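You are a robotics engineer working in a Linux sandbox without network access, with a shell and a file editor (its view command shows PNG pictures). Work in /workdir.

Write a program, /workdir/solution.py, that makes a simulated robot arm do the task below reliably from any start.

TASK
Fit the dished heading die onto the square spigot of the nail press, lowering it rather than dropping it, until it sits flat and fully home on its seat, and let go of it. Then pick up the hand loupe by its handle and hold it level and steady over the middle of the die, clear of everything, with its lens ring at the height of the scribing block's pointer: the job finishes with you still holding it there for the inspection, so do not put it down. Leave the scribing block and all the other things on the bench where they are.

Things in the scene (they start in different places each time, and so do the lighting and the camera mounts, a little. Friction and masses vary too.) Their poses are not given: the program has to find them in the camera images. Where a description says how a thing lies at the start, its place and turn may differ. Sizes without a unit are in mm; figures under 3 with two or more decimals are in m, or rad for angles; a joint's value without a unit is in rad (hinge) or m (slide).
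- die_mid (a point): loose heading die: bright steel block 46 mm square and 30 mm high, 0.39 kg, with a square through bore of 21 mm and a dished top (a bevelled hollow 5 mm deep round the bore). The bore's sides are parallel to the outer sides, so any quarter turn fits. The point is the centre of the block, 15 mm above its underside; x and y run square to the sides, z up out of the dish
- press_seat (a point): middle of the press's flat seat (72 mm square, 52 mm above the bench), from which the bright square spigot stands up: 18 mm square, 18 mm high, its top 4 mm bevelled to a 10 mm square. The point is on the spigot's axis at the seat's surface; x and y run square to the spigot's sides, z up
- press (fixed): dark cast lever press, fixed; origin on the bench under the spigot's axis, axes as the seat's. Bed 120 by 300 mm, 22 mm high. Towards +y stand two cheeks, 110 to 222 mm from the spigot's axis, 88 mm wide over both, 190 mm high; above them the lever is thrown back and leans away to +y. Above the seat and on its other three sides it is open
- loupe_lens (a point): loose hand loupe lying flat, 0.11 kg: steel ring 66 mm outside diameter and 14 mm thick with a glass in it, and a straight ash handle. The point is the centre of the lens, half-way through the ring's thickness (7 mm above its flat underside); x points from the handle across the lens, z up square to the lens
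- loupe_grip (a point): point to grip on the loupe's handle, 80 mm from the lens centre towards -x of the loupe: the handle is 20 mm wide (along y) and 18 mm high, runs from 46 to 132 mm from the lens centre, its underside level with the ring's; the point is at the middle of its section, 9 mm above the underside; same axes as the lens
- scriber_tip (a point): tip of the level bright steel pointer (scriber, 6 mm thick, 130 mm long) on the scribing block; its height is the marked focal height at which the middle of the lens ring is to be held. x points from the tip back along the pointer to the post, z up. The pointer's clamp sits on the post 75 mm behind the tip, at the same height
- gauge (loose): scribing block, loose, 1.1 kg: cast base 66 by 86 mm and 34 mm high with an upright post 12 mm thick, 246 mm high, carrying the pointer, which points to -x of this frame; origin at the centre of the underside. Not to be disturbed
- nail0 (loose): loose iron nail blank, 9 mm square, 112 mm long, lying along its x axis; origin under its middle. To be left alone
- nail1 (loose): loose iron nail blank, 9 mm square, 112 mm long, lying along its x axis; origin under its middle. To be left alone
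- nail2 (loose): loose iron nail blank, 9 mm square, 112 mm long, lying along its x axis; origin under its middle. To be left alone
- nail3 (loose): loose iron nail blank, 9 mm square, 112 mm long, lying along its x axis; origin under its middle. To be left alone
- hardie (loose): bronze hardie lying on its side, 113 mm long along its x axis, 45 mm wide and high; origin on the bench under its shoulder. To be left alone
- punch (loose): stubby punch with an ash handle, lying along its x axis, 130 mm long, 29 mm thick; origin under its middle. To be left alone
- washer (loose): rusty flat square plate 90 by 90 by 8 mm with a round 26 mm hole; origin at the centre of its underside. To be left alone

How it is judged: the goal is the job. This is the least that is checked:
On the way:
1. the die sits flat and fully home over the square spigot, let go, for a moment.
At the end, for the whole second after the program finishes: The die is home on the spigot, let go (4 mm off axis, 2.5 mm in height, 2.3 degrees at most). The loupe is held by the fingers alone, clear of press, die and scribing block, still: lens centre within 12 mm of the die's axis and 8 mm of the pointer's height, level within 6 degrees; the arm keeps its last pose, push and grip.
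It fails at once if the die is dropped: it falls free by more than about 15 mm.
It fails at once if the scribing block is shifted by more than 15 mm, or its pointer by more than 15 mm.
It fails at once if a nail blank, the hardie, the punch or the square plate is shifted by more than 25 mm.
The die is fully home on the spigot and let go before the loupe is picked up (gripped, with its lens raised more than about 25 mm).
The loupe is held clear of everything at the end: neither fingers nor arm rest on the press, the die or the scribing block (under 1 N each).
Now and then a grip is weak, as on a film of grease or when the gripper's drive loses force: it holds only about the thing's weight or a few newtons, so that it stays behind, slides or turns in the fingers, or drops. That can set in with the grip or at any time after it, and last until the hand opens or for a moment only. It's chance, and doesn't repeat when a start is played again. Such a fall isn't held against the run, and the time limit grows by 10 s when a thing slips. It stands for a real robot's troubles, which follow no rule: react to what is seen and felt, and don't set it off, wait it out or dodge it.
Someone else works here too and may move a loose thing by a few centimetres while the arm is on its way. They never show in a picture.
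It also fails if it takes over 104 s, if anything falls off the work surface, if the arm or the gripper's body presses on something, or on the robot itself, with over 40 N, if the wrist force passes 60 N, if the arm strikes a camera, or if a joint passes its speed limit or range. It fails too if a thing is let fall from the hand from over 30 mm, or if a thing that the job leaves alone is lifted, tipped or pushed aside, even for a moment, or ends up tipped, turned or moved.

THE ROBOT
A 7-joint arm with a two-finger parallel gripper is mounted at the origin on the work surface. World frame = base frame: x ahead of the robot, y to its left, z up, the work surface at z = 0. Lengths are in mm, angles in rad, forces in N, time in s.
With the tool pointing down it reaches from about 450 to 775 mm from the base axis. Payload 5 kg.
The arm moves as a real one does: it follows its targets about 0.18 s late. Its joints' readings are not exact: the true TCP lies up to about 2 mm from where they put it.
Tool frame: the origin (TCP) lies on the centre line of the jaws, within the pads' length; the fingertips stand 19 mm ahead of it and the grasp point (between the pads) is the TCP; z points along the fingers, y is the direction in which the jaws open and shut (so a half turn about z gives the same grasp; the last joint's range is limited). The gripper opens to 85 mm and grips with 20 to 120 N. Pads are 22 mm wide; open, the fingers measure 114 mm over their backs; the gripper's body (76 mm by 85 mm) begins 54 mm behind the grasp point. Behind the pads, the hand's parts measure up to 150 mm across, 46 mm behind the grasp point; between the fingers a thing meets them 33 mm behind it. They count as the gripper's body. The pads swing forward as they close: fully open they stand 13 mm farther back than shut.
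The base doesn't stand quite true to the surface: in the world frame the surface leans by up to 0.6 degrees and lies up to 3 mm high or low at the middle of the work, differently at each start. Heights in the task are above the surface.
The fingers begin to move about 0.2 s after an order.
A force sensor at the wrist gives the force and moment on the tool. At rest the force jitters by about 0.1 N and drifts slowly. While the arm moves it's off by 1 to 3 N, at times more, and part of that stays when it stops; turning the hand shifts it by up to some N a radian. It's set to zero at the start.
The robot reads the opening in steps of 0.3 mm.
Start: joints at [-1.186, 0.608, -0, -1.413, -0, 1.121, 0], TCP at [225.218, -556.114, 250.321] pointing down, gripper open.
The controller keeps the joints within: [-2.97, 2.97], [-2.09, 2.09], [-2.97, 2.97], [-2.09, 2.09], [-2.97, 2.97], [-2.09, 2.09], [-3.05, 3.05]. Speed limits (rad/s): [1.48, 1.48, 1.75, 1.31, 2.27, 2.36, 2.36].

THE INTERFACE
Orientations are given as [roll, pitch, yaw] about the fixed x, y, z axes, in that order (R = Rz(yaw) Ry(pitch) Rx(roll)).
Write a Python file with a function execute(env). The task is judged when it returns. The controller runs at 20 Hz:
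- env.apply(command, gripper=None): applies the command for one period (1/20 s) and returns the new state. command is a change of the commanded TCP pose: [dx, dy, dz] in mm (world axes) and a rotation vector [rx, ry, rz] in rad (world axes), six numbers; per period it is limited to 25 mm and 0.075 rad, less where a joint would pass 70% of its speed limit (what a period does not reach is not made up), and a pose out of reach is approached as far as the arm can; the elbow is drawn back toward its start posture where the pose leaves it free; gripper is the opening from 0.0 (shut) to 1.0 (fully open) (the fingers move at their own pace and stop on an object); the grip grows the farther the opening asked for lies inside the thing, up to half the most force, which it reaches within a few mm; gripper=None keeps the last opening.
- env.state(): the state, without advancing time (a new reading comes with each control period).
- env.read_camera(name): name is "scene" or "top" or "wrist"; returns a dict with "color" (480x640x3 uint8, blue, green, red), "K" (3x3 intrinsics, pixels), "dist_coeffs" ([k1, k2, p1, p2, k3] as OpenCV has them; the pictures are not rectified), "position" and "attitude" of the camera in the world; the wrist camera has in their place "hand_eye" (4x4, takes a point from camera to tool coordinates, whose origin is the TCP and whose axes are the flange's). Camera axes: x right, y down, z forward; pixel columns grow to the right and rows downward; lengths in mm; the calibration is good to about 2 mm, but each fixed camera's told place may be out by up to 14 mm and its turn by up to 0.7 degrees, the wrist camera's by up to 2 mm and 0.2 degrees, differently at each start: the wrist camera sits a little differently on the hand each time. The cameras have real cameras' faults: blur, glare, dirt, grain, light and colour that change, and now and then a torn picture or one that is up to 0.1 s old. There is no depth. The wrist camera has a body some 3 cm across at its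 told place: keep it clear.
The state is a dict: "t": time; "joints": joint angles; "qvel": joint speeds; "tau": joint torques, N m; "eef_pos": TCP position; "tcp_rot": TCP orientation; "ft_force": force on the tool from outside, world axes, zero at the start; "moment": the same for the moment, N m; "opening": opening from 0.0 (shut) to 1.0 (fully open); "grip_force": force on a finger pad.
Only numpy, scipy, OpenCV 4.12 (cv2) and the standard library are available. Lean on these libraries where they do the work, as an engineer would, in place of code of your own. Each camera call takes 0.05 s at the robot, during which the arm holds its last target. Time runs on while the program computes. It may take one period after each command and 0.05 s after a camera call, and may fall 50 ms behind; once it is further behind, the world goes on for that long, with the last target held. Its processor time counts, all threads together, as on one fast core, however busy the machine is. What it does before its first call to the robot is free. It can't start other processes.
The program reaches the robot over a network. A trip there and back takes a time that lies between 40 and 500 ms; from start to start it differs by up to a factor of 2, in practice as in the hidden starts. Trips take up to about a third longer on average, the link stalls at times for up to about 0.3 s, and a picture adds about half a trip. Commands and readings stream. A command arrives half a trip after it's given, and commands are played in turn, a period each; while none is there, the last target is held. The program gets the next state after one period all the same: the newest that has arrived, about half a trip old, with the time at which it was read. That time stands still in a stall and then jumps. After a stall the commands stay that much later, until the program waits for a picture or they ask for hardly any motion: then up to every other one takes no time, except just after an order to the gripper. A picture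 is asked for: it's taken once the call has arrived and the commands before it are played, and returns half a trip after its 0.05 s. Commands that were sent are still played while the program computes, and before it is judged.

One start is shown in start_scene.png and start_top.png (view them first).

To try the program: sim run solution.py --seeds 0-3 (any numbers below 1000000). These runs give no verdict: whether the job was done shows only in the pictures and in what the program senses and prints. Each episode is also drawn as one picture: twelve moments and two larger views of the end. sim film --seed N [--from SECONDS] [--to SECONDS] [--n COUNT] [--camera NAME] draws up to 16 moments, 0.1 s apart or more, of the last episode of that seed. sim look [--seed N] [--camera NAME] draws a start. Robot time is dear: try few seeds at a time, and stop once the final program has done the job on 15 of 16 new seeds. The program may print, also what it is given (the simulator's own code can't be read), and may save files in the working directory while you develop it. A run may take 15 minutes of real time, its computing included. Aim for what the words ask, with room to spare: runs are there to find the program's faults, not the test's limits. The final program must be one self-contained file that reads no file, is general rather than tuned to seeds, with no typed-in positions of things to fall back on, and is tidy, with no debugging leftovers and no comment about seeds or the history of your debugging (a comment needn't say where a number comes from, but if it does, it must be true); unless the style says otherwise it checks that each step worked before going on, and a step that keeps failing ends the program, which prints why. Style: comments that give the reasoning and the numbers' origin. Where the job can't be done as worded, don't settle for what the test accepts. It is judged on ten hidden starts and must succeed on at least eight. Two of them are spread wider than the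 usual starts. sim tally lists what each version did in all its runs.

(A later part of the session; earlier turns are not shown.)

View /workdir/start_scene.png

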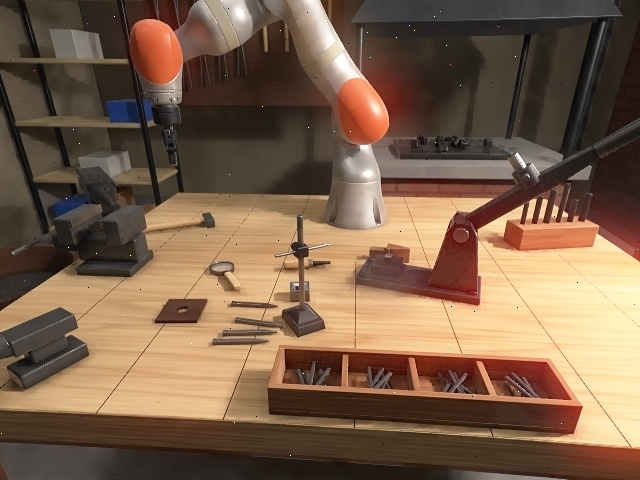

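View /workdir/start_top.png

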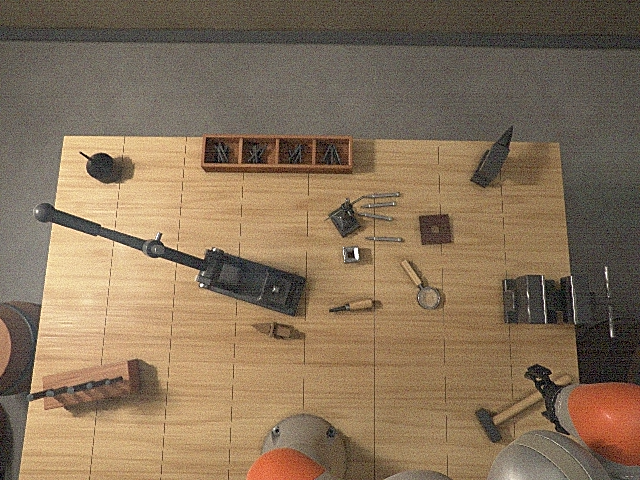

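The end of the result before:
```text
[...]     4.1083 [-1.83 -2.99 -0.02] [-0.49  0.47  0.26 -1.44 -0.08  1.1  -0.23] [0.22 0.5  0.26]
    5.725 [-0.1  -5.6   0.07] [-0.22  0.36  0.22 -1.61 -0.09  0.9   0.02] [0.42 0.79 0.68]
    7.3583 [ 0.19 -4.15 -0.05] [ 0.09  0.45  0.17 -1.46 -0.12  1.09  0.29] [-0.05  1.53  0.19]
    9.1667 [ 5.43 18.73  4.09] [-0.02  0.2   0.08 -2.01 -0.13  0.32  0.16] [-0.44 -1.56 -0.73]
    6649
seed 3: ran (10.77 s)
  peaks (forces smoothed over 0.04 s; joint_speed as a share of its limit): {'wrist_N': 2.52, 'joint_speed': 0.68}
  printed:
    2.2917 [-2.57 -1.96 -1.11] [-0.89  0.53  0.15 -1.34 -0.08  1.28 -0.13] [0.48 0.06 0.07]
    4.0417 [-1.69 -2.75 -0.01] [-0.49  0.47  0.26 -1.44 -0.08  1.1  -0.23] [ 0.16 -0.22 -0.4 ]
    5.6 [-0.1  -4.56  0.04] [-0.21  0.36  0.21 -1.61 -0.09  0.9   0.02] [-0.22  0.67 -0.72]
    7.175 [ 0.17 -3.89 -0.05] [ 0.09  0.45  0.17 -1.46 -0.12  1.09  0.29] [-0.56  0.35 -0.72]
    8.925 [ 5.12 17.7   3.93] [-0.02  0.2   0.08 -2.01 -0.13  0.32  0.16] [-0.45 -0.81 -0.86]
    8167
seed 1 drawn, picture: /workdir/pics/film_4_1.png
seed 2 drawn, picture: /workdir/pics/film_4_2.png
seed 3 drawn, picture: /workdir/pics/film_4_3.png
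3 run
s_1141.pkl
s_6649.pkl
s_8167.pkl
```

```bash
cd /workdir; cat > dev/mont.py <<'E'
import pickle,sys,cv2,numpy as np
def mont(ims,cols=2):
    ims=list(ims)
    while len(ims)%cols: ims.append(np.zeros_like(ims[0]))
    return np.vstack([np.hstack(ims[i:i+cols]) for i in range(0,len(ims),cols)])
if __name__=='__main__':
    for t in sys.argv[1:]:
        sh,_=pickle.load(open(f'data/s_{t}.pkl','rb'))
        cv2.imwrite(f'v_{t}.png',mont([s['color'] for s in sh if s['name']=='wrist']))
E
python3 dev/mont.py 1141 6649 8167
```

View /workdir/v_1141.png

View /workdir/v_6649.png

View /workdir/v_8167.png

View /workdir/pics/film_4_2.png

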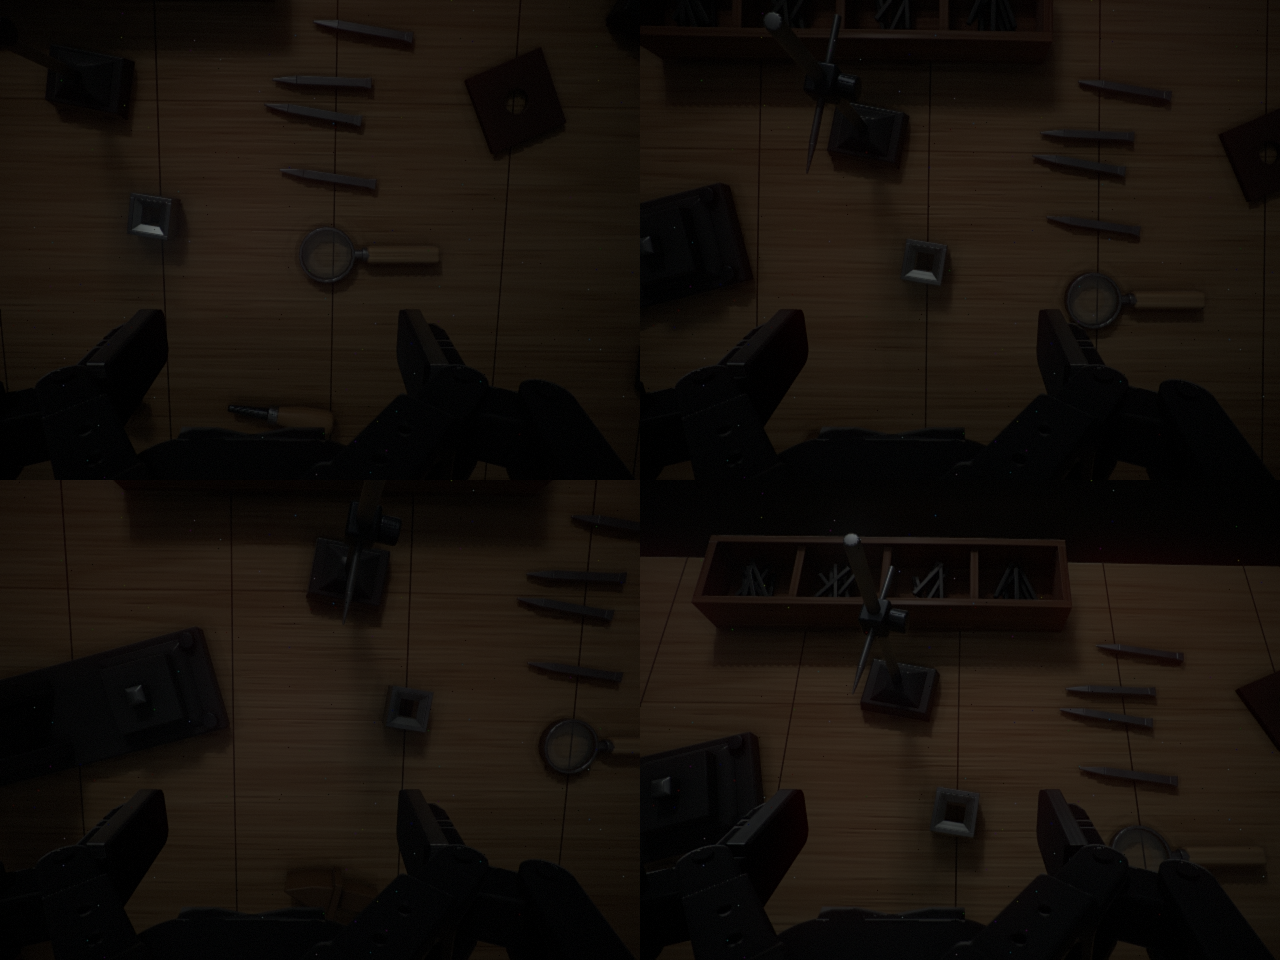

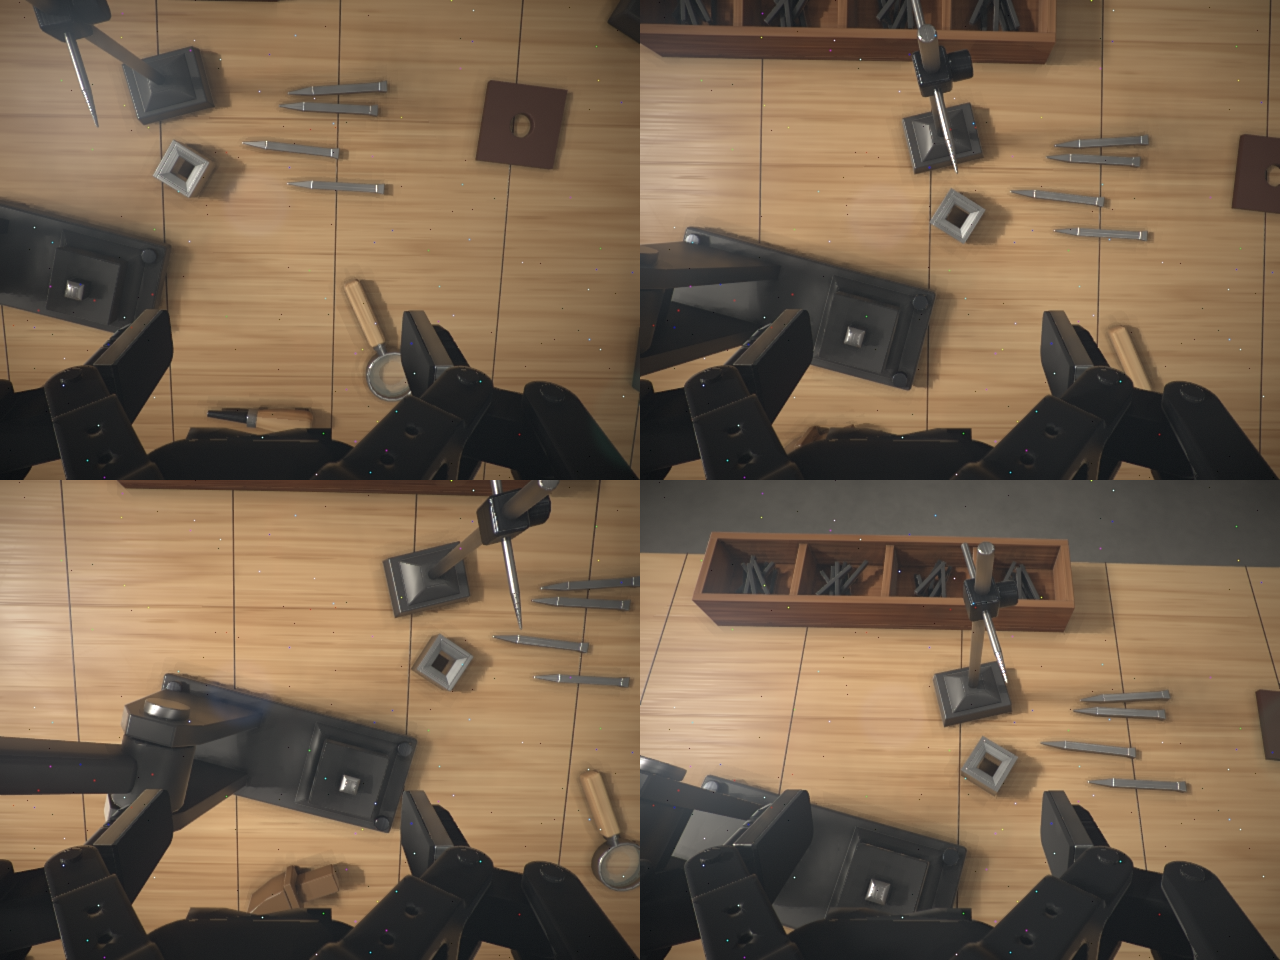

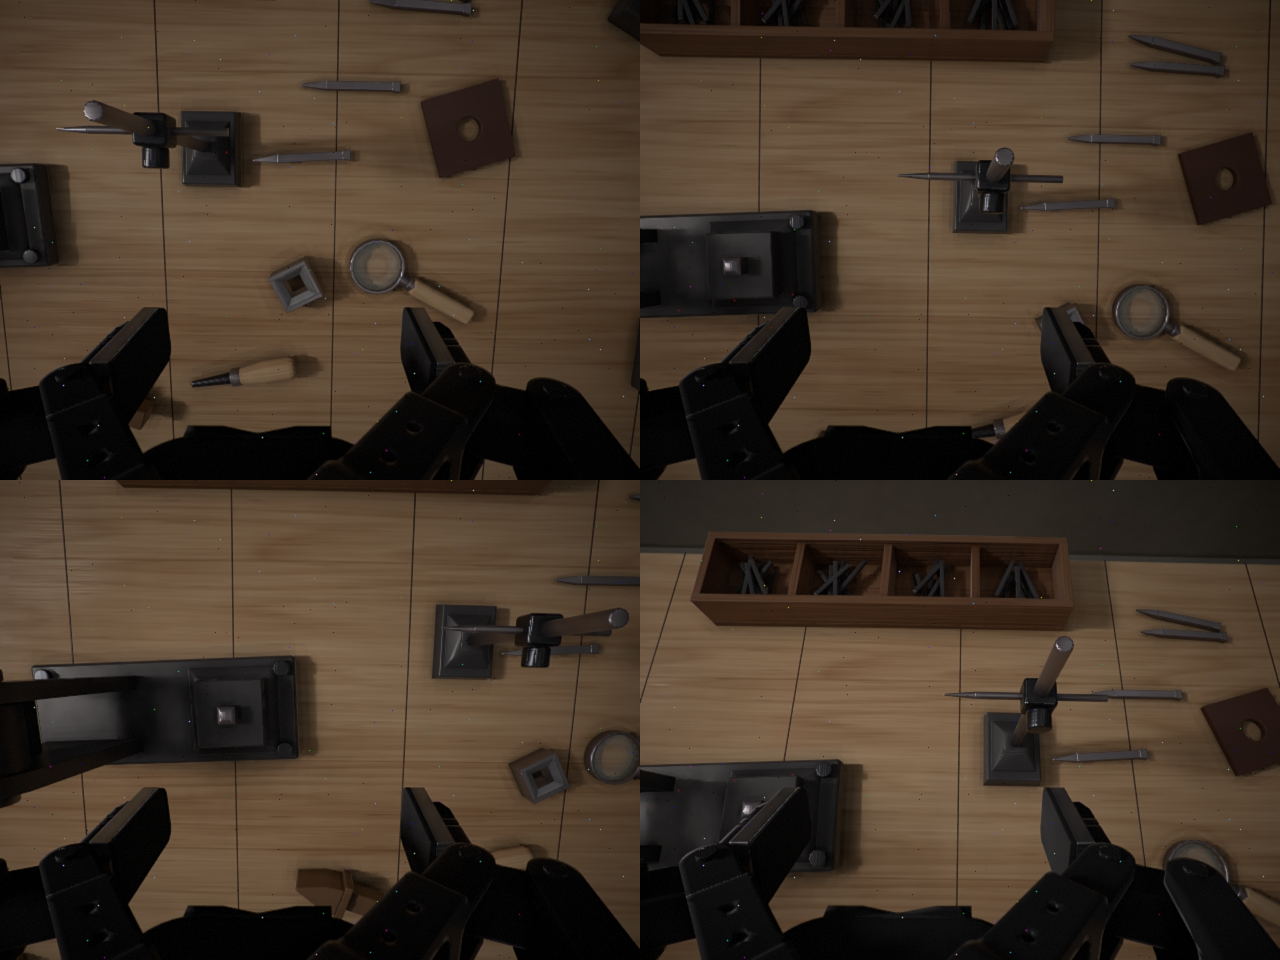

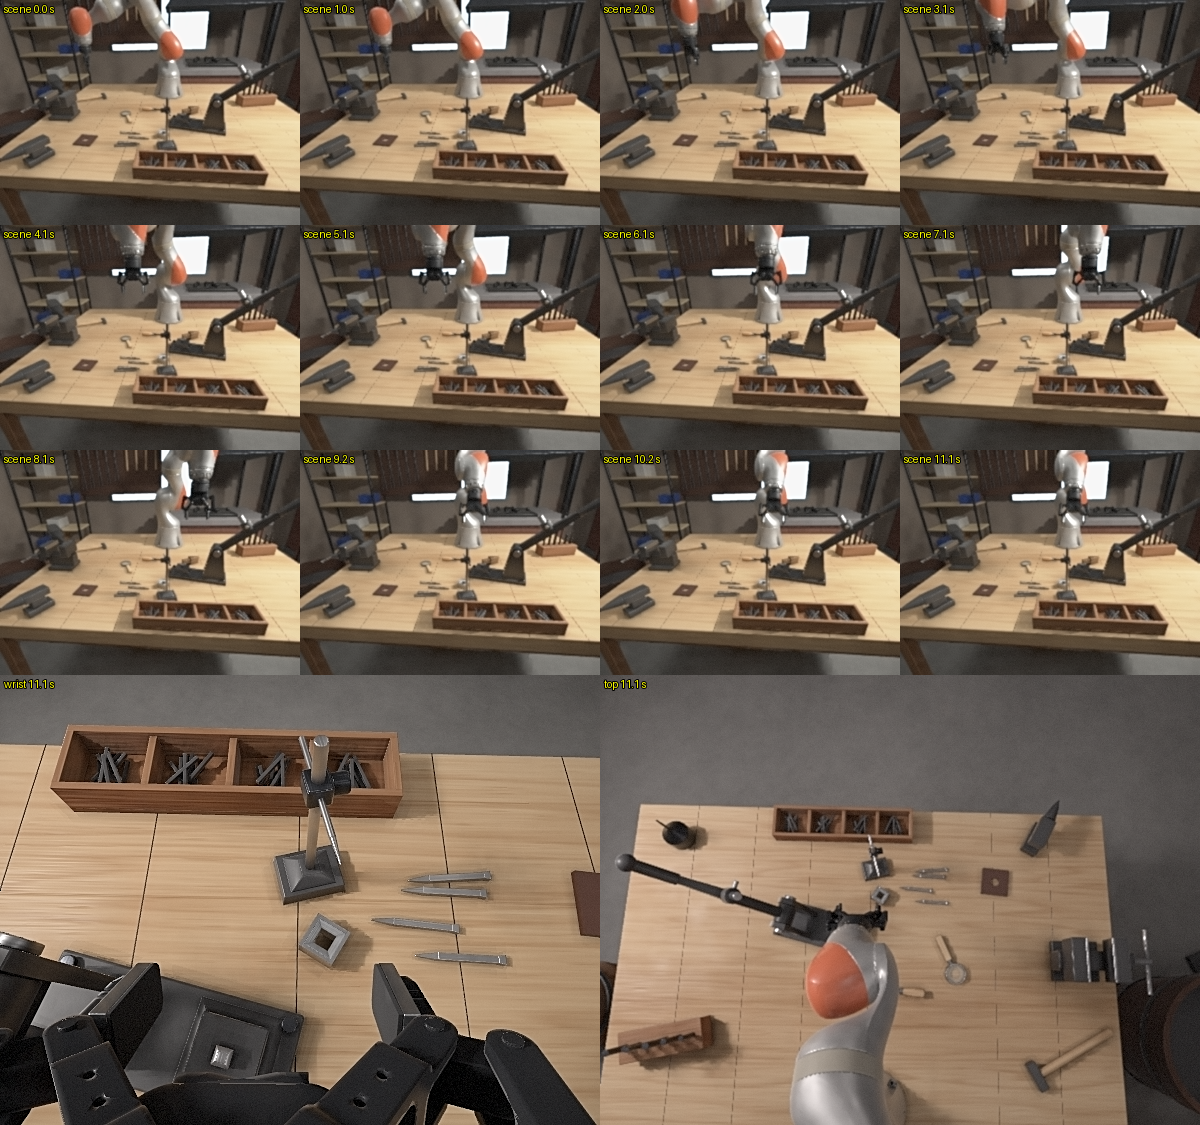

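```bash
cd /workdir; cat > dev/z.py <<'E'
import pickle,cv2,numpy as np
from mont import mont
def L(t): return pickle.load(open(f'data/s_{t}.pkl','rb'))[0]
def crop(t,i,x,y,r=60,o=420):
    im=L(t)[i]['color'].astype(np.float32); im=im*(150/np.median(im[:300,:,2]))
    im=(255*np.clip(im/255,0,1)**0.7).astype(np.uint8)
    im=cv2.getRectSubPix(im,(2*r,2*r),(x,y))
    return cv2.resize(im,(o,o),interpolation=cv2.INTER_CUBIC)
cv2.imwrite('z.png',mont([crop(6649,3,318,215,40),crop(8167,2,297,285,40),crop(1141,3,285,262,40),
crop(6649,4,350,300,75),crop(8167,4,230,235,75),crop(1141,4,140,215,75),
crop(8167,5,385,230,90),crop(6649,5,340,150,100),crop(8167,2,410,280,70)],3))
E
python3 dev/z.py
```

View /workdir/z.png

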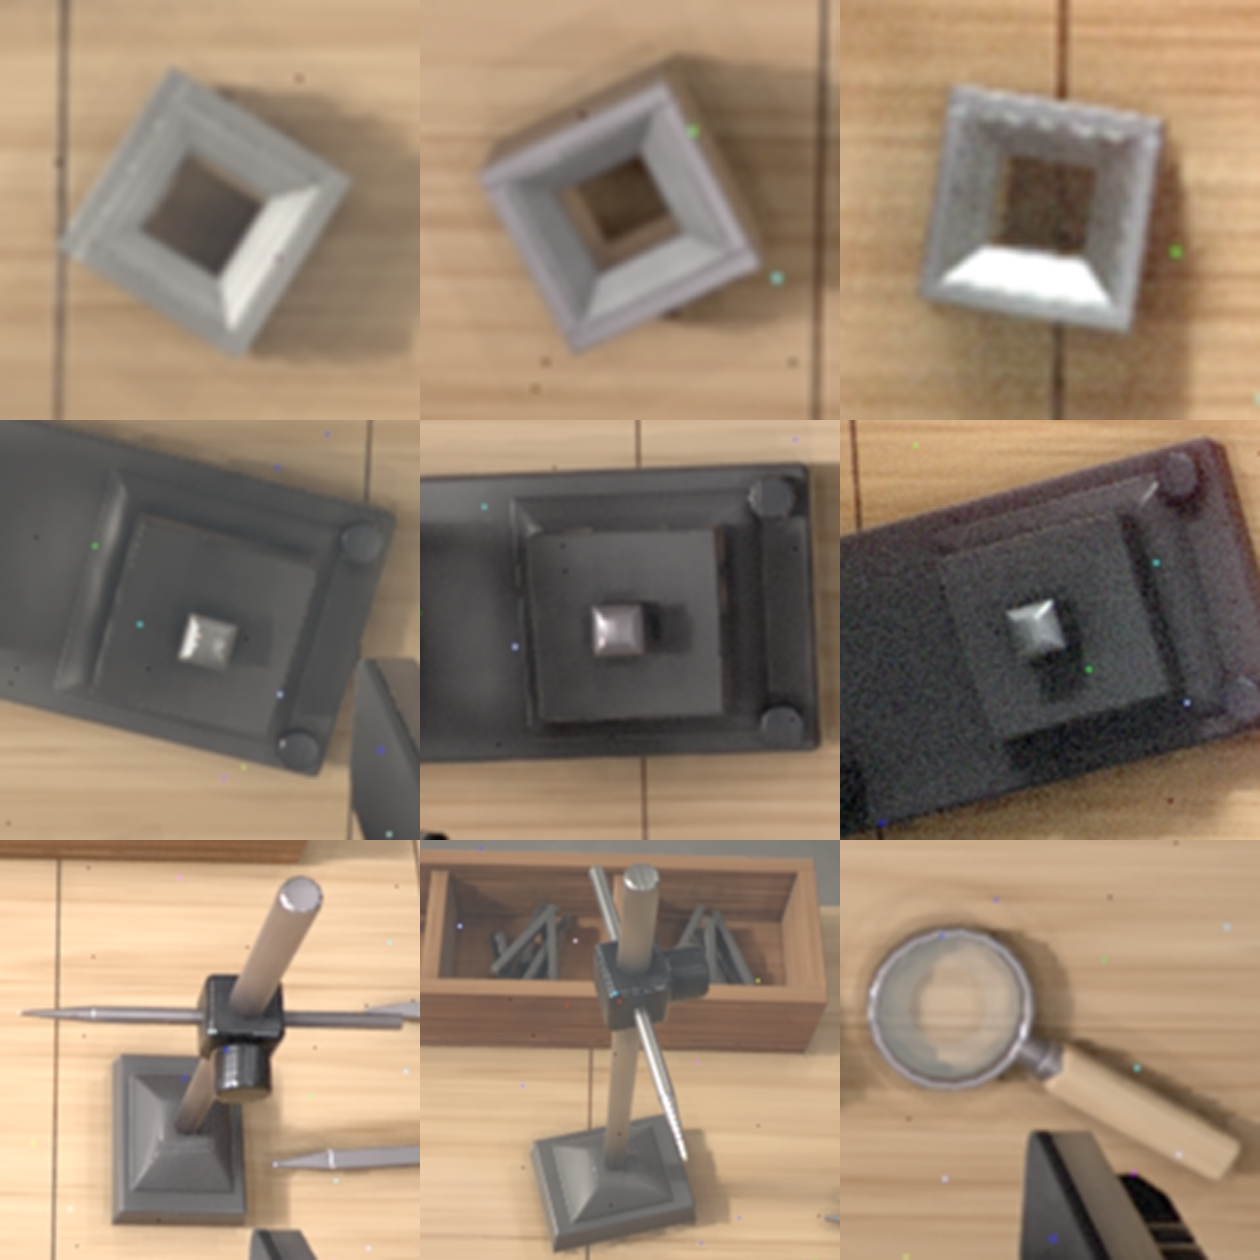

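```bash
cd /workdir; cat > dev/a.py <<'E'
import pickle,cv2,numpy as np
from mont import mont
from scipy.spatial.transform import Rotation as Ro
np.set_printoptions(precision=2,suppress=True,linewidth=150)
def L(t): return pickle.load(open(f'data/s_{t}.pkl','rb'))
sh,log=L(6649)
for s in log[56:72]: print(round(s['t'],3),s['eef_pos'],np.abs(s['qvel']).max().round(3),s['ft_force'],s['moment'])
for s in sh: print(s['state']['t'],s['state']['eef_pos'])
def cam(c):
    s=c['state'];T=np.eye(4);T[:3,:3]=Ro.from_euler('xyz',s['tcp_rot']).as_matrix();T[:3,3]=s['eef_pos'];return T@c['hand_eye']
def tri(t,obs):
    A=np.zeros((3,3));b=np.zeros(3)
    for i,u,v in obs:
        c=L(t)[0][i];T=cam(c);d=T[:3,:3]@np.r_[cv2.undistortPoints(np.array([[[u,v]]],float),c['K'],c['dist_coeffs'])[0,0],1];d/=np.linalg.norm(d)
        M=np.eye(3)-np.outer(d,d);A+=M;b+=M@T[:3,3]
    return np.linalg.solve(A,b)
print('tip',tri(6649,[(2,98,126),(3,316,172),(4,521,148),(5,366,203)]),'top',tri(6649,[(3,287,33),(5,346,69)]),'die',tri(6649,[(2,183,169),(3,318,216),(4,443,182),(5,349,285)]))
print('tip',tri(8167,[(2,56,129),(3,259,175),(5,305,215)]),'top',tri(8167,[(2,93,111),(3,363,157),(4,618,138),(5,424,164)]))
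print('tip',tri(1141,[(3,167,173),(4,345,143),(5,214,213)]),'top',tri(1141,[(3,132,20),(5,211,60)]))
ims=[]
for t in (1141,6649,8167):
  for i in (2,4):
    im=cv2.GaussianBlur(cv2.medianBlur(L(t)[0][i]['color'],3).astype(np.float32),(0,0),1)
    c=np.log((im[...,2]+2)/(im[...,0]+2)); m=np.median(c[:300]);print(m,np.median(im[:300],axis=(0,1)))
    ims.append(np.clip(c/m*180,0,255).astype(np.uint8))
cv2.imwrite('z.png',mont(ims))
E
python3 dev/a.py
```

View /workdir/z.png

```text
3.658 [ 534.74 -242.84  329.96] 0.409 [-0.41 -0.56 -0.46] [0.05 0.1  0.  ]
3.708 [ 542.88 -229.97  329.96] 0.393 [ 0.27 -0.31  0.29] [0.06 0.1  0.01]
3.767 [ 551.6  -216.08  329.96] 0.363 [-0.65  2.3  -0.15] [0.06 0.11 0.01]
3.792 [ 555.06 -210.57  329.97] 0.349 [-0.32  1.2   0.48] [0.06 0.1  0.01]
3.842 [ 561.34 -200.49  329.98] 0.315 [-0.12  1.29  1.49] [0.06 0.11 0.01]
3.867 [ 564.15 -195.95  329.98] 0.295 [0.33 1.04 1.1 ] [0.07 0.11 0.01]
3.908 [ 568.28 -189.26  329.98] 0.26 [0.44 2.66 1.32] [0.07 0.11 0.01]
4.017 [ 575.47 -177.46  329.98] 0.156 [ 0.86  1.33 -0.92] [0.07 0.12 0.01]
4.058 [ 576.99 -174.94  329.99] 0.122 [ 1.55  0.87 -0.82] [0.06 0.14 0.01]
4.108 [ 578.17 -172.99  329.98] 0.101 [0.22 0.5  0.26] [0.03 0.15 0.01]
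4.642 [ 579.99 -170.01  330.  ] 0.02 [0.51 0.27 0.65] [-0.01  0.16  0.01]
4.725 [ 579.99 -170.01  330.  ] 0.01 [0.54 0.17 0.53] [-0.01  0.17  0.01]
4.775 [ 580.   -169.99  330.  ] 0.008 [0.82 0.24 0.47] [-0.01  0.17  0.01]
4.825 [ 580.01 -169.95  330.  ] 0.006 [0.57 0.42 0.32] [-0.    0.17  0.01]
4.875 [ 580.   -169.99  330.  ] 0.002 [0.67 0.02 0.53] [-0.    0.17  0.01]
4.925 [ 579.99 -170.    330.  ] 0.005 [0.48 0.12 0.58] [-0.01  0.18  0.01]
0.325 [ 225.22 -556.11  250.32]
0.8083 [ 225.22 -556.12  250.32]
4.6 [ 579.98 -170.02  330.  ]
6.25 [589.99 -20.02 330.  ]
7.8583 [589.99 119.98 330.  ]
9.6167 [564.46  15.62 303.66]
tip [673.91 -30.15 188.55] top [746.85 -13.66 240.59] die [652.56 -28.81  20.1 ]
tip [676.84  15.78 161.45] top [673.97 -58.18 241.96]
tip [678.32  88.77 158.68] top [754.66  76.98 240.88]
0.66937745 [14.69 22.51 30.45]
0.65924597 [13.63 21.23 29.14]
0.51982605 [ 84.2  113.65 140.91]
0.5155777 [ 97.72 134.09 167.41]
0.522753 [51.57 69.17 87.8 ]
0.5086049 [55.04 74.06 93.82]
```

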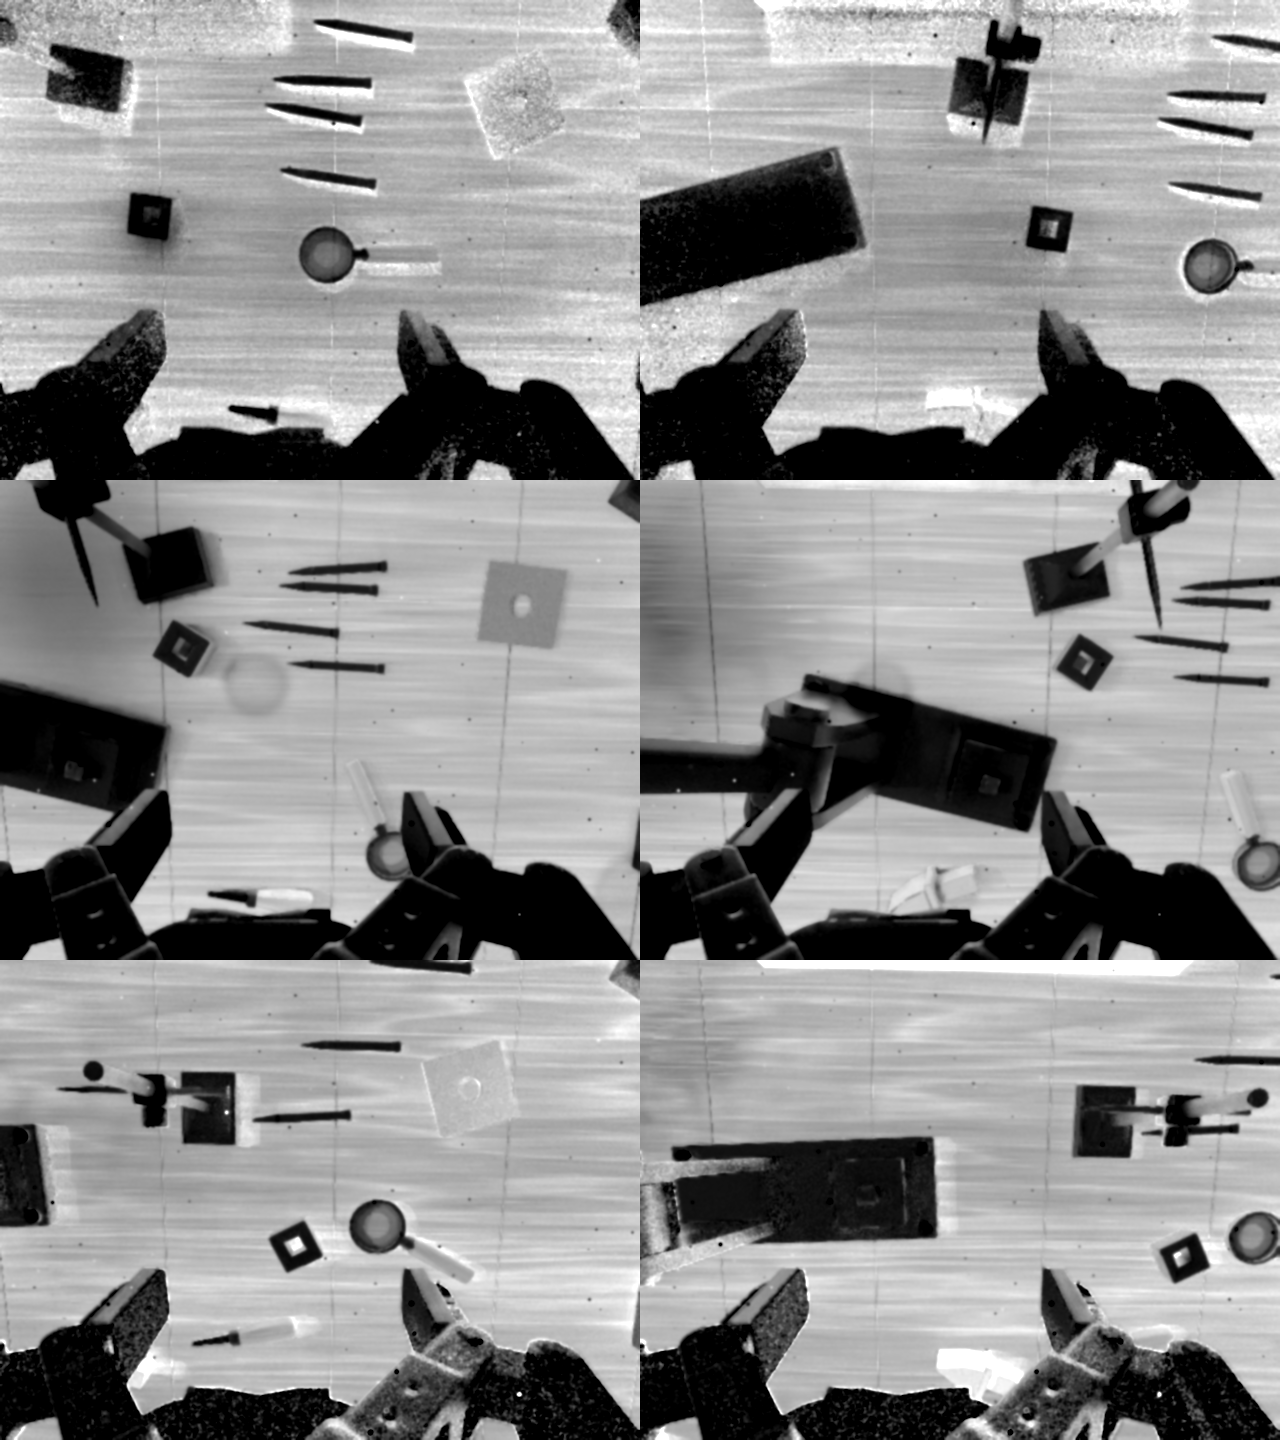

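```bash
cd /workdir; cat > dev/b.py <<'E'
exec(open('dev/a.py').read().split("print('tip'")[0].replace('for s in log[56:72]','for s in []').replace('for s in sh:','for s in []:'))
def rect(t,i,x,y,yaw,z,half=80,o=480):
    c=L(t)[0][i];T=np.linalg.inv(cam(c))
    u=(np.arange(o)-o/2+.5)*2*half/o;X,Y=np.meshgrid(u,-u)
    P=np.stack([x+X*np.cos(yaw)-Y*np.sin(yaw),y+X*np.sin(yaw)+Y*np.cos(yaw),0*X+z],-1).reshape(-1,3)@T[:3,:3].T+T[:3,3]
    uv=cv2.projectPoints(P,np.zeros(3),np.zeros(3),c['K'],c['dist_coeffs'])[0].reshape(o,o,2).astype(np.float32)
    im=c['color'].astype(np.float32); im=im*(150/np.median(im[:300,:,2])); im=(255*np.clip(im/255,0,1)**0.7).astype(np.uint8)
    r=cv2.remap(im,uv,None,cv2.INTER_CUBIC)
    for k in range(-half,half+1,10):
        p=int(o/2+k*o/2/half); l=14 if k%50==0 else 7
        cv2.line(r,(p,0),(p,l),(0,0,255));cv2.line(r,(0,p),(l,p),(0,0,255)); cv2.circle(r,(p,o//2),1,(0,255,0),-1);cv2.circle(r,(o//2,p),1,(0,255,0),-1)
    return r
sp=tri(8167,[(3,92,266),(4,225,235)]);print(sp)
le=tri(8167,[(2,377,266),(3,501,311)]);print(le)
cv2.imwrite('z.png',mont([rect(8167,4,sp[0],sp[1],0.0,18,120),rect(8167,4,sp[0],sp[1],0.0,48,80),rect(8167,3,sp[0],sp[1],0.0,18,120),
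rect(8167,3,674,-58.5,-np.pi/2,10,60),rect(8167,3,674,-58.5,-np.pi/2,161,80),rect(8167,2,le[0],le[1],np.radians(60),11,140)],3))
E
python3 dev/b.py
```

View /workdir/z.png

```text
[597.37 204.78  66.34]
[ 539.99 -250.04   -1.09]
```

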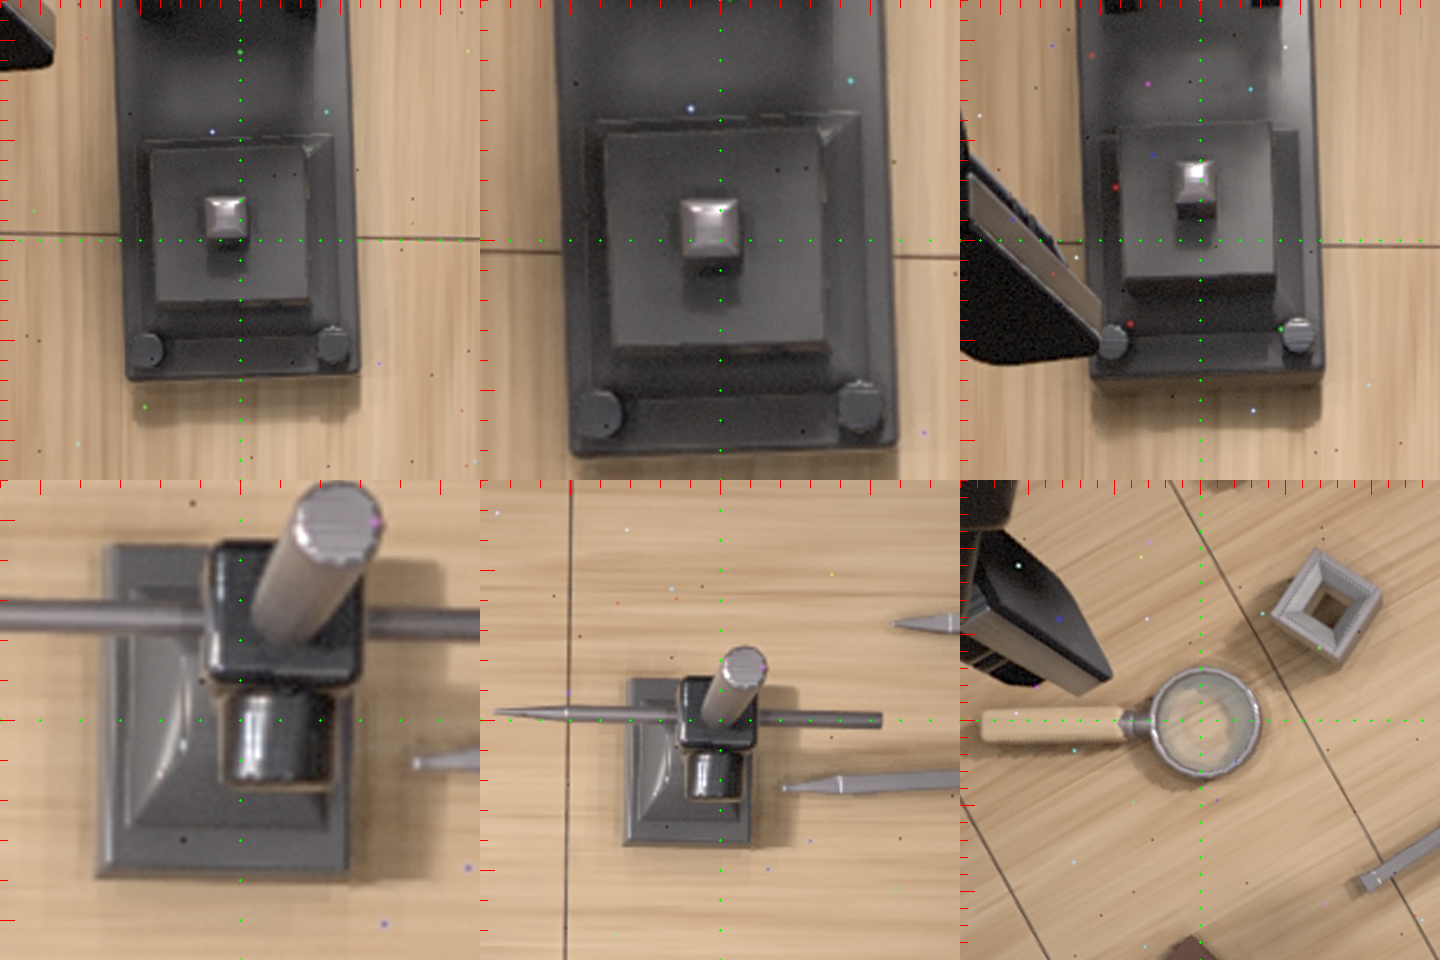

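```bash
cd /workdir; cat > dev/vis.py <<'E'
import cv2
import numpy as np
from scipy.ndimage import maximum_filter
from scipy.optimize import least_squares
from scipy.spatial.transform import Rotation

cv2.setNumThreads(1)


# ---------------------------------------------------------------- frames

def frame(pos=(0, 0, 0), yaw=0.0, pitch=0.0, roll=0.0):
    T = np.eye(4)
    T[:3, :3] = Rotation.from_euler('xyz', [roll, pitch, yaw]).as_matrix()
    T[:3, 3] = pos
    return T


def carry(T, points):
    return points @ T[:3, :3].T + T[:3, 3]


def yaw_of(T):
    return np.arctan2(T[1, 0], T[0, 0])


def wrap(angle):
    return (angle + np.pi) % (2 * np.pi) - np.pi


def tool_frame(state):
    roll, pitch, yaw = state['tcp_rot']
    return frame(state['eef_pos'], yaw, pitch, roll)


def corners(xs, ys, zs):
    return np.array([[x, y, z] for x in xs for y in ys for z in zs], float)


# ---------------------------------------------------------------- pictures

GREY, BRIGHT, ANY = range(3)


class View:
    def __init__(self, shot, state):
        self.K = shot['K']
        self.tool = tool_frame(state)
        self.eye = self.tool @ shot['hand_eye']
        self.to_eye = np.linalg.inv(self.eye)
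        image = cv2.undistort(cv2.medianBlur(shot['color'], 3), self.K, shot['dist_coeffs'])
        image = np.log(cv2.GaussianBlur(image.astype(np.float32), (0, 0), 0.8) + 2)
        self.free = self._free_of_hand(85 * state['opening'])
        warmth = image[..., 2] - image[..., 0]
        wood = max(np.percentile(warmth[self.free > 0][::7], 70), 0.25)
        self.grey = np.clip(1 - warmth / wood, 0, 1)
        self.light = image.mean(axis=2)

    def project(self, points):
        p = carry(self.to_eye, points)
        return p[..., :2] / np.maximum(p[..., 2:], 1) * np.diag(self.K)[:2] + self.K[:2, 2]

    def _free_of_hand(self, gap):
        free = np.zeros((480, 640), np.uint8)
        free[4:-4, 4:-4] = 1
        parts = [corners((-38, 38), (-45, 45), (-54, -70))]
        tip = 19 - 13 * (gap / 85) ** 2
        for s in (-1, 1):
            pad = corners((-12, 12), (s * gap / 2, s * (gap / 2 + 9)), (tip + 1, tip - 38))
            back = corners((-14, 14), (s * gap / 2, s * (gap / 2 + 28)), (tip - 42,))
            link = corners((-20, 20), (s * (gap / 2 - 2), s * (gap / 2 + 32)), (tip - 42,))
            root = corners((-20, 20), (s * 5, s * 75), (-68,))
            parts += [np.vstack([pad, back]), np.vstack([link, root])]
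        for part in parts:
            hull = cv2.convexHull(self.project(carry(self.tool, part)).astype(np.int32))
            cv2.fillConvexPoly(free, hull, 0)
        return cv2.erode(free, np.ones((7, 7), np.uint8))


def sample(image, uv):
    flat = uv.reshape(len(uv), -1, 2).astype(np.float32)
    return cv2.remap(image, flat, None, cv2.INTER_LINEAR).reshape(uv.shape[:-1])


# ---------------------------------------------------------------- edge models

STEPS = (np.arange(5) + 0.5) / 5


def line(a, b, kind, pieces):
    a, b = np.array(a, float), np.array(b, float)
    along = (b - a) / np.linalg.norm(b - a)
    return [(a + np.outer((i + STEPS) / pieces, b - a), np.tile(along, (5, 1)), kind)
            for i in range(pieces)]


def rectangle(hx, hy, z, kind, pieces, hole=False):
    c = [(hx, -hy, z), (hx, hy, z), (-hx, hy, z), (-hx, -hy, z)][::-1 if hole else 1]
    return [e for i in range(4) for e in line(c[i - 1], c[i], kind, pieces)]


def circle(r, z, kind, pieces, hole=False):
    out = []
    for i in range(pieces):
        a = 2 * np.pi * (i + STEPS) / pieces
        out.append((np.c_[r * np.cos(a), r * np.sin(a), np.full(5, z)],
                    np.c_[-np.sin(a), np.cos(a), np.zeros(5)] * (-1 if hole else 1), kind))
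    return out


def strip(x0, x1, half, z, kind, pieces):
    return (line((x0, -half, z), (x1, -half, z), kind, pieces)
            + line((x1, half, z), (x0, half, z), kind, pieces))


class Model:
    def __init__(self, edges):
        self.points, self.along, self.kind = (np.array(c) for c in zip(*edges))


DIE = Model(rectangle(22.7, 22.7, 30, GREY, 4) + rectangle(10.5, 10.5, 25, GREY, 2, hole=True))
RING = Model(circle(32.7, 13, GREY, 16))
HANDLE = Model(strip(-128, -52, 9.5, 14, ANY, 5) + strip(-45, -35, 6, 10, GREY, 1))
LOUPE = Model(circle(32.7, 13, GREY, 16) + strip(-128, -52, 9.5, 14, ANY, 5))
BED_EDGES = (line((-59, -73, 21), (59, -73, 21), GREY, 6) + line((59, -73, 21), (59, 100, 21), GREY, 8)
             + line((-59, 100, 21), (-59, -73, 21), GREY, 8))
BED = Model(BED_EDGES)
PRESS = Model(BED_EDGES + rectangle(36, 36, 52, ANY, 3) + rectangle(9, 9, 66, BRIGHT, 2))
BASE = Model(rectangle(32, 42, 13, GREY, 4))
POST_TOP = Model(circle(5.8, 246, GREY, 8))
POINTER = Model(strip(-56, -15, 2.8, 0, GREY, 4) + strip(15, 53, 2.8, 0, GREY, 4)
                + line((-74, -0.6, 0), (-56, -2.8, 0), GREY, 2) + line((-56, 2.8, 0), (-74, 0.6, 0), GREY, 2))


def edge_profiles(model, T, view, reach):
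    """Contrast across each visible piece of edge, at offsets up to reach pixels."""
    uv = view.project(carry(T, model.points))
    along = view.project(carry(T, model.points + model.along)) - uv
    normal = along[..., ::-1] * [-1, 1]
    normal /= np.linalg.norm(normal, axis=-1, keepdims=True) + 1e-9
    seen = sample(view.free, uv).all(axis=1)
    offsets = np.arange(-reach - 1.5, reach + 1.6, 0.5)
    at = uv[:, :, None] + normal[:, :, None] * offsets[:, None]
    profile = np.where((model.kind == GREY)[:, None], sample(view.grey, at).mean(axis=1),
                       2 * sample(view.light, at).mean(axis=1))
    step = profile[:, :-6] - profile[:, 6:]
    step = np.where((model.kind == ANY)[:, None], np.abs(step), step)
    return uv[:, 2], normal[:, 2], seen, offsets[3:-3], step


def support(model, T, views):
    steps = np.concatenate([s[seen].max(axis=1) for _, _, seen, _, s in
                            (edge_profiles(model, T, v, 1) for v in views)])
    if len(steps) < 0.4 * len(model.kind):
        return 0.0
    return float(np.clip(steps / 0.3, 0, 1).mean())


def fit(model, T0, views, sigma, reaches=(8, 4, 2)):
    sigma = np.array(sigma, float)
    free = sigma > 0

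    def pose(x):
        d = np.zeros(6)
        d[free] = x * sigma[free]
        return T0 @ frame(d[:3], d[5], d[4], d[3])

    x = np.zeros(free.sum())
    for reach in reaches:
        found = []
        for view in views:
            uv, normal, seen, offsets, step = edge_profiles(model, pose(x), view, reach)
            best = np.argmax(step * np.exp(-0.5 * (offsets / reach) ** 2), axis=1)
            rows = np.arange(len(step))
            near = np.abs(offsets - offsets[best, None]) <= 1.5
            peak = np.maximum(step - 0.6 * step[rows, best, None], 0) * near
            shift = (peak @ offsets) / (peak.sum(axis=1) + 1e-9)
            weight = np.clip(step[rows, best] / 0.3, 0, 1) * seen
            found.append((view, normal, (uv * normal).sum(axis=1) + shift, weight))

        def misses(x):
            points = carry(pose(x), model.points[:, 2])
            miss = np.concatenate([w * ((v.project(points) * n).sum(axis=1) - d) for v, n, d, w in found])
            scale = reach / 4
            return np.r_[np.sign(miss) * scale * np.sqrt(np.log1p((miss / scale) ** 2)) / 0.7, x]

        x = least_squares(misses, x, method='lm', xtol=1e-3, ftol=1e-3).x
    return pose(x)


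CELL = 3.0
GRID_X, GRID_Y = np.arange(300, 930, CELL), np.arange(-560, 560, CELL)


def candidates(model, views, yaws, count):
    z = model.points[0, 0, 2]
    X, Y = np.meshgrid(GRID_X, GRID_Y)
    ground = np.dstack([X, Y, np.full_like(X, z)])
    total, seen = np.zeros(X.shape, np.float32), np.zeros(X.shape, np.float32)
    for view in views:
        uv = view.project(ground)
        free = sample(view.free, uv)
        total += free * sample(view.grey, uv)
        seen += free
    plan = cv2.GaussianBlur(total / np.maximum(seen, 1), (0, 0), 0.7)
    points, along = model.points.reshape(-1, 3), model.along.reshape(-1, 3)
    outward = np.cross(along, [0, 0, 1])
    half = int(np.linalg.norm(points[:, :2], axis=1).max() / CELL) + 4
    best, best_yaw = np.full(X.shape, -1.0), np.zeros(X.shape)
    for yaw in yaws:
        kernel = np.zeros((2 * half + 1,) * 2, np.float32)
        for side in (-1, 1):
            p = np.rint(carry(frame(yaw=yaw), points + 3.5 * side * outward) / CELL).astype(int) + half
            np.add.at(kernel, (p[:, 1], p[:, 0]), -side / len(points))
        score = cv2.filter2D(plan, -1, kernel, borderType=cv2.BORDER_CONSTANT)
        best_yaw[score > best] = yaw
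        best = np.maximum(best, score)
    rows, cols = np.nonzero((best == maximum_filter(best, 9)) & (best > 0.1))
    order = np.argsort(-best[rows, cols])[:count]
    return [frame((X[r, c], Y[r, c], 0), best_yaw[r, c]) for r, c in zip(rows[order], cols[order])]


ON_BENCH = (10, 10, 4, 0, 0, 0.15)
E
cat > dev/t1.py <<'E'
import pickle,sys,time
from vis import *
from mont import mont
np.set_printoptions(precision=2,suppress=True,linewidth=150)
def draw(im,v,model,T,col=(0,255,0)):
    for p in v.project(carry(T,model.points)).reshape(-1,2):
        if abs(p).max()<2000: cv2.circle(im,tuple(np.rint(p*16).astype(int)),6,col,-1,cv2.LINE_AA,4)
def show(s,v):
    im=cv2.undistort(s['color'],s['K'],s['dist_coeffs']).astype(np.float32); im=im*(150/np.median(im[:300,:,2])); im=(255*np.clip(im/255,0,1)**0.7).astype(np.uint8)
    im[v.free==0,0]=140
    return im
if __name__=='__main__':
  for t in sys.argv[1:]:
    sh=[s for s in pickle.load(open(f'data/s_{t}.pkl','rb'))[0] if s['name']=='wrist']
    t0=time.process_time();V=[View(s,s['state']) for s in sh];print(t,time.process_time()-t0)
    ims=[show(s,v) for s,v in zip(sh,V)]
    for n,m,yaws in [('die',DIE,np.arange(0,90,10)),('ring',RING,[0]),('bed',BED,np.arange(-90,90,4)),('base',BASE,np.arange(0,180,8))]:
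        t0=time.process_time();C=candidates(m,V,np.radians(yaws),4);t1=time.process_time()
        F=[fit(m,T,V,ON_BENCH) for T in C]; S=[support(m,T,V) for T in F]; T=F[np.argmax(S)]
        print(n,np.array(S),T[:3,3],np.degrees(yaw_of(T)).round(1),round(t1-t0,2),round(time.process_time()-t1,2))
        if n=='bed': m=PRESS;T=fit(m,T,V,ON_BENCH,(4,2));print('  press',T[:3,3],support(m,T,V))
        if n=='ring':
            ys=np.radians(np.arange(0,360,2));sc=[support(HANDLE,T@frame(yaw=y),V) for y in ys];T=T@frame(yaw=ys[np.argmax(sc)]);m=LOUPE;T=fit(m,T,V,ON_BENCH,(4,2));print('  loupe',T[:3,3],max(sc),np.percentile(sc,90),support(m,T,V))
        if n=='base':
            P=fit(POST_TOP,T,V,(5,5,5,0,0,0),(12,6,3));print('  top',P[:3,3],support(POST_TOP,P,V))
            for im,v in zip(ims,V): draw(im,v,POST_TOP,P)
            c=[T@frame((0,0,h),y) for h in range(90,235,2) for y in (0,np.pi)];sc=[support(POINTER,x,V) for x in c];P=fit(POINTER,c[np.argmax(sc)],V,(3,3,5,0,0,.05),(6,3,2));print('  ptr',P[:3,3],np.degrees(yaw_of(P)),max(sc),support(POINTER,P,V),support(POINTER,P@frame(yaw=np.pi),V))
            for im,v in zip(ims,V): draw(im,v,POINTER,P)
        for im,v in zip(ims,V): draw(im,v,m,T)
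    cv2.imwrite(f'v_{t}.png',mont(ims))
E
python3 dev/t1.py 1141 6649 8167
```

View /workdir/v_6649.png

```text
1141 0.07036047199999995
die [0.89 0.61 0.63 0.41] [600.68   9.37  -0.32] -8.8 0.05 0.06
ring [0.98 0.67 0.65 0.59] [ 555.23 -189.18   -2.97] 0.0 0.02 0.06
  loupe [ 555.09 -189.28   -3.6 ] 1.0 0.44024720788002003 0.9873756766319275
bed [1.   0.64 0.21 0.2 ] [615.78 300.08   0.23] 15.1 0.2 0.05
  press [616.84 297.96  -0.81] 0.9565166234970093
base [0.85 0.64 0.35 0.43] [752.62  78.69  -0.58] 168.9 0.1 0.05
  top [753.83  76.34  -3.94] 0.9019054174423218
  ptr [751.58  76.59 156.81] 169.09237796004757 0.7877144813537598 0.8549659252166748 0.9042763113975525
6649 0.06635903399999998
die [0.89 0.24 0.47 0.47] [652.15 -28.39  -1.13] 58.0 0.05 0.06
ring [0.69 0.26 0.59 0.52] [902.77 -65.52  -3.19] 7.1 0.02 0.07
  loupe [904.58 -65.63  -3.33] 0.615783154964447 0.5037517726421357 0.6764012575149536
bed [0.12 0.56 0.61 0.56] [539.88 131.39  -3.01] -14.4 0.19 0.06
  press [539.44 131.08  -3.97] 0.38963863253593445
base [0.86 0.31 0.52 0.63] [745.15  -9.84  -5.21] 13.8 0.1 0.05
  top [746.35 -13.26  -4.47] 0.9528356790542603
  ptr [746.05 -12.53 188.49] 13.785088091285878 0.573762834072113 0.8243145942687988 0.7999287247657776
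8167 0.04933525999999988
die [0.97 0.61 0.73 0.53] [ 520.14 -152.47   -7.43] 26.5 0.04 0.05
ring [0.99 0.62 0.44 0.52] [ 539.42 -248.03   -6.09] -0.7 0.02 0.06
  loupe [ 539.27 -249.86   -9.72] 1.0 0.5286524772644042 0.9975378513336182
bed [0.99 0.81 0.38 0.33] [597.14 210.37  -3.26] 2.1 0.18 0.04
  press [596.91 209.95  -3.21] 0.9269429445266724
base [0.87 0.51 0.59 0.64] [677.51 -55.1   -5.84] 88.6 0.09 0.04
  top [673.7  -58.22  -3.64] 0.8277686834335327
  ptr [675.64 -56.05 157.74] -91.86914041828297 0.6625176072120667 0.7232909202575684 0.5959658026695251
```

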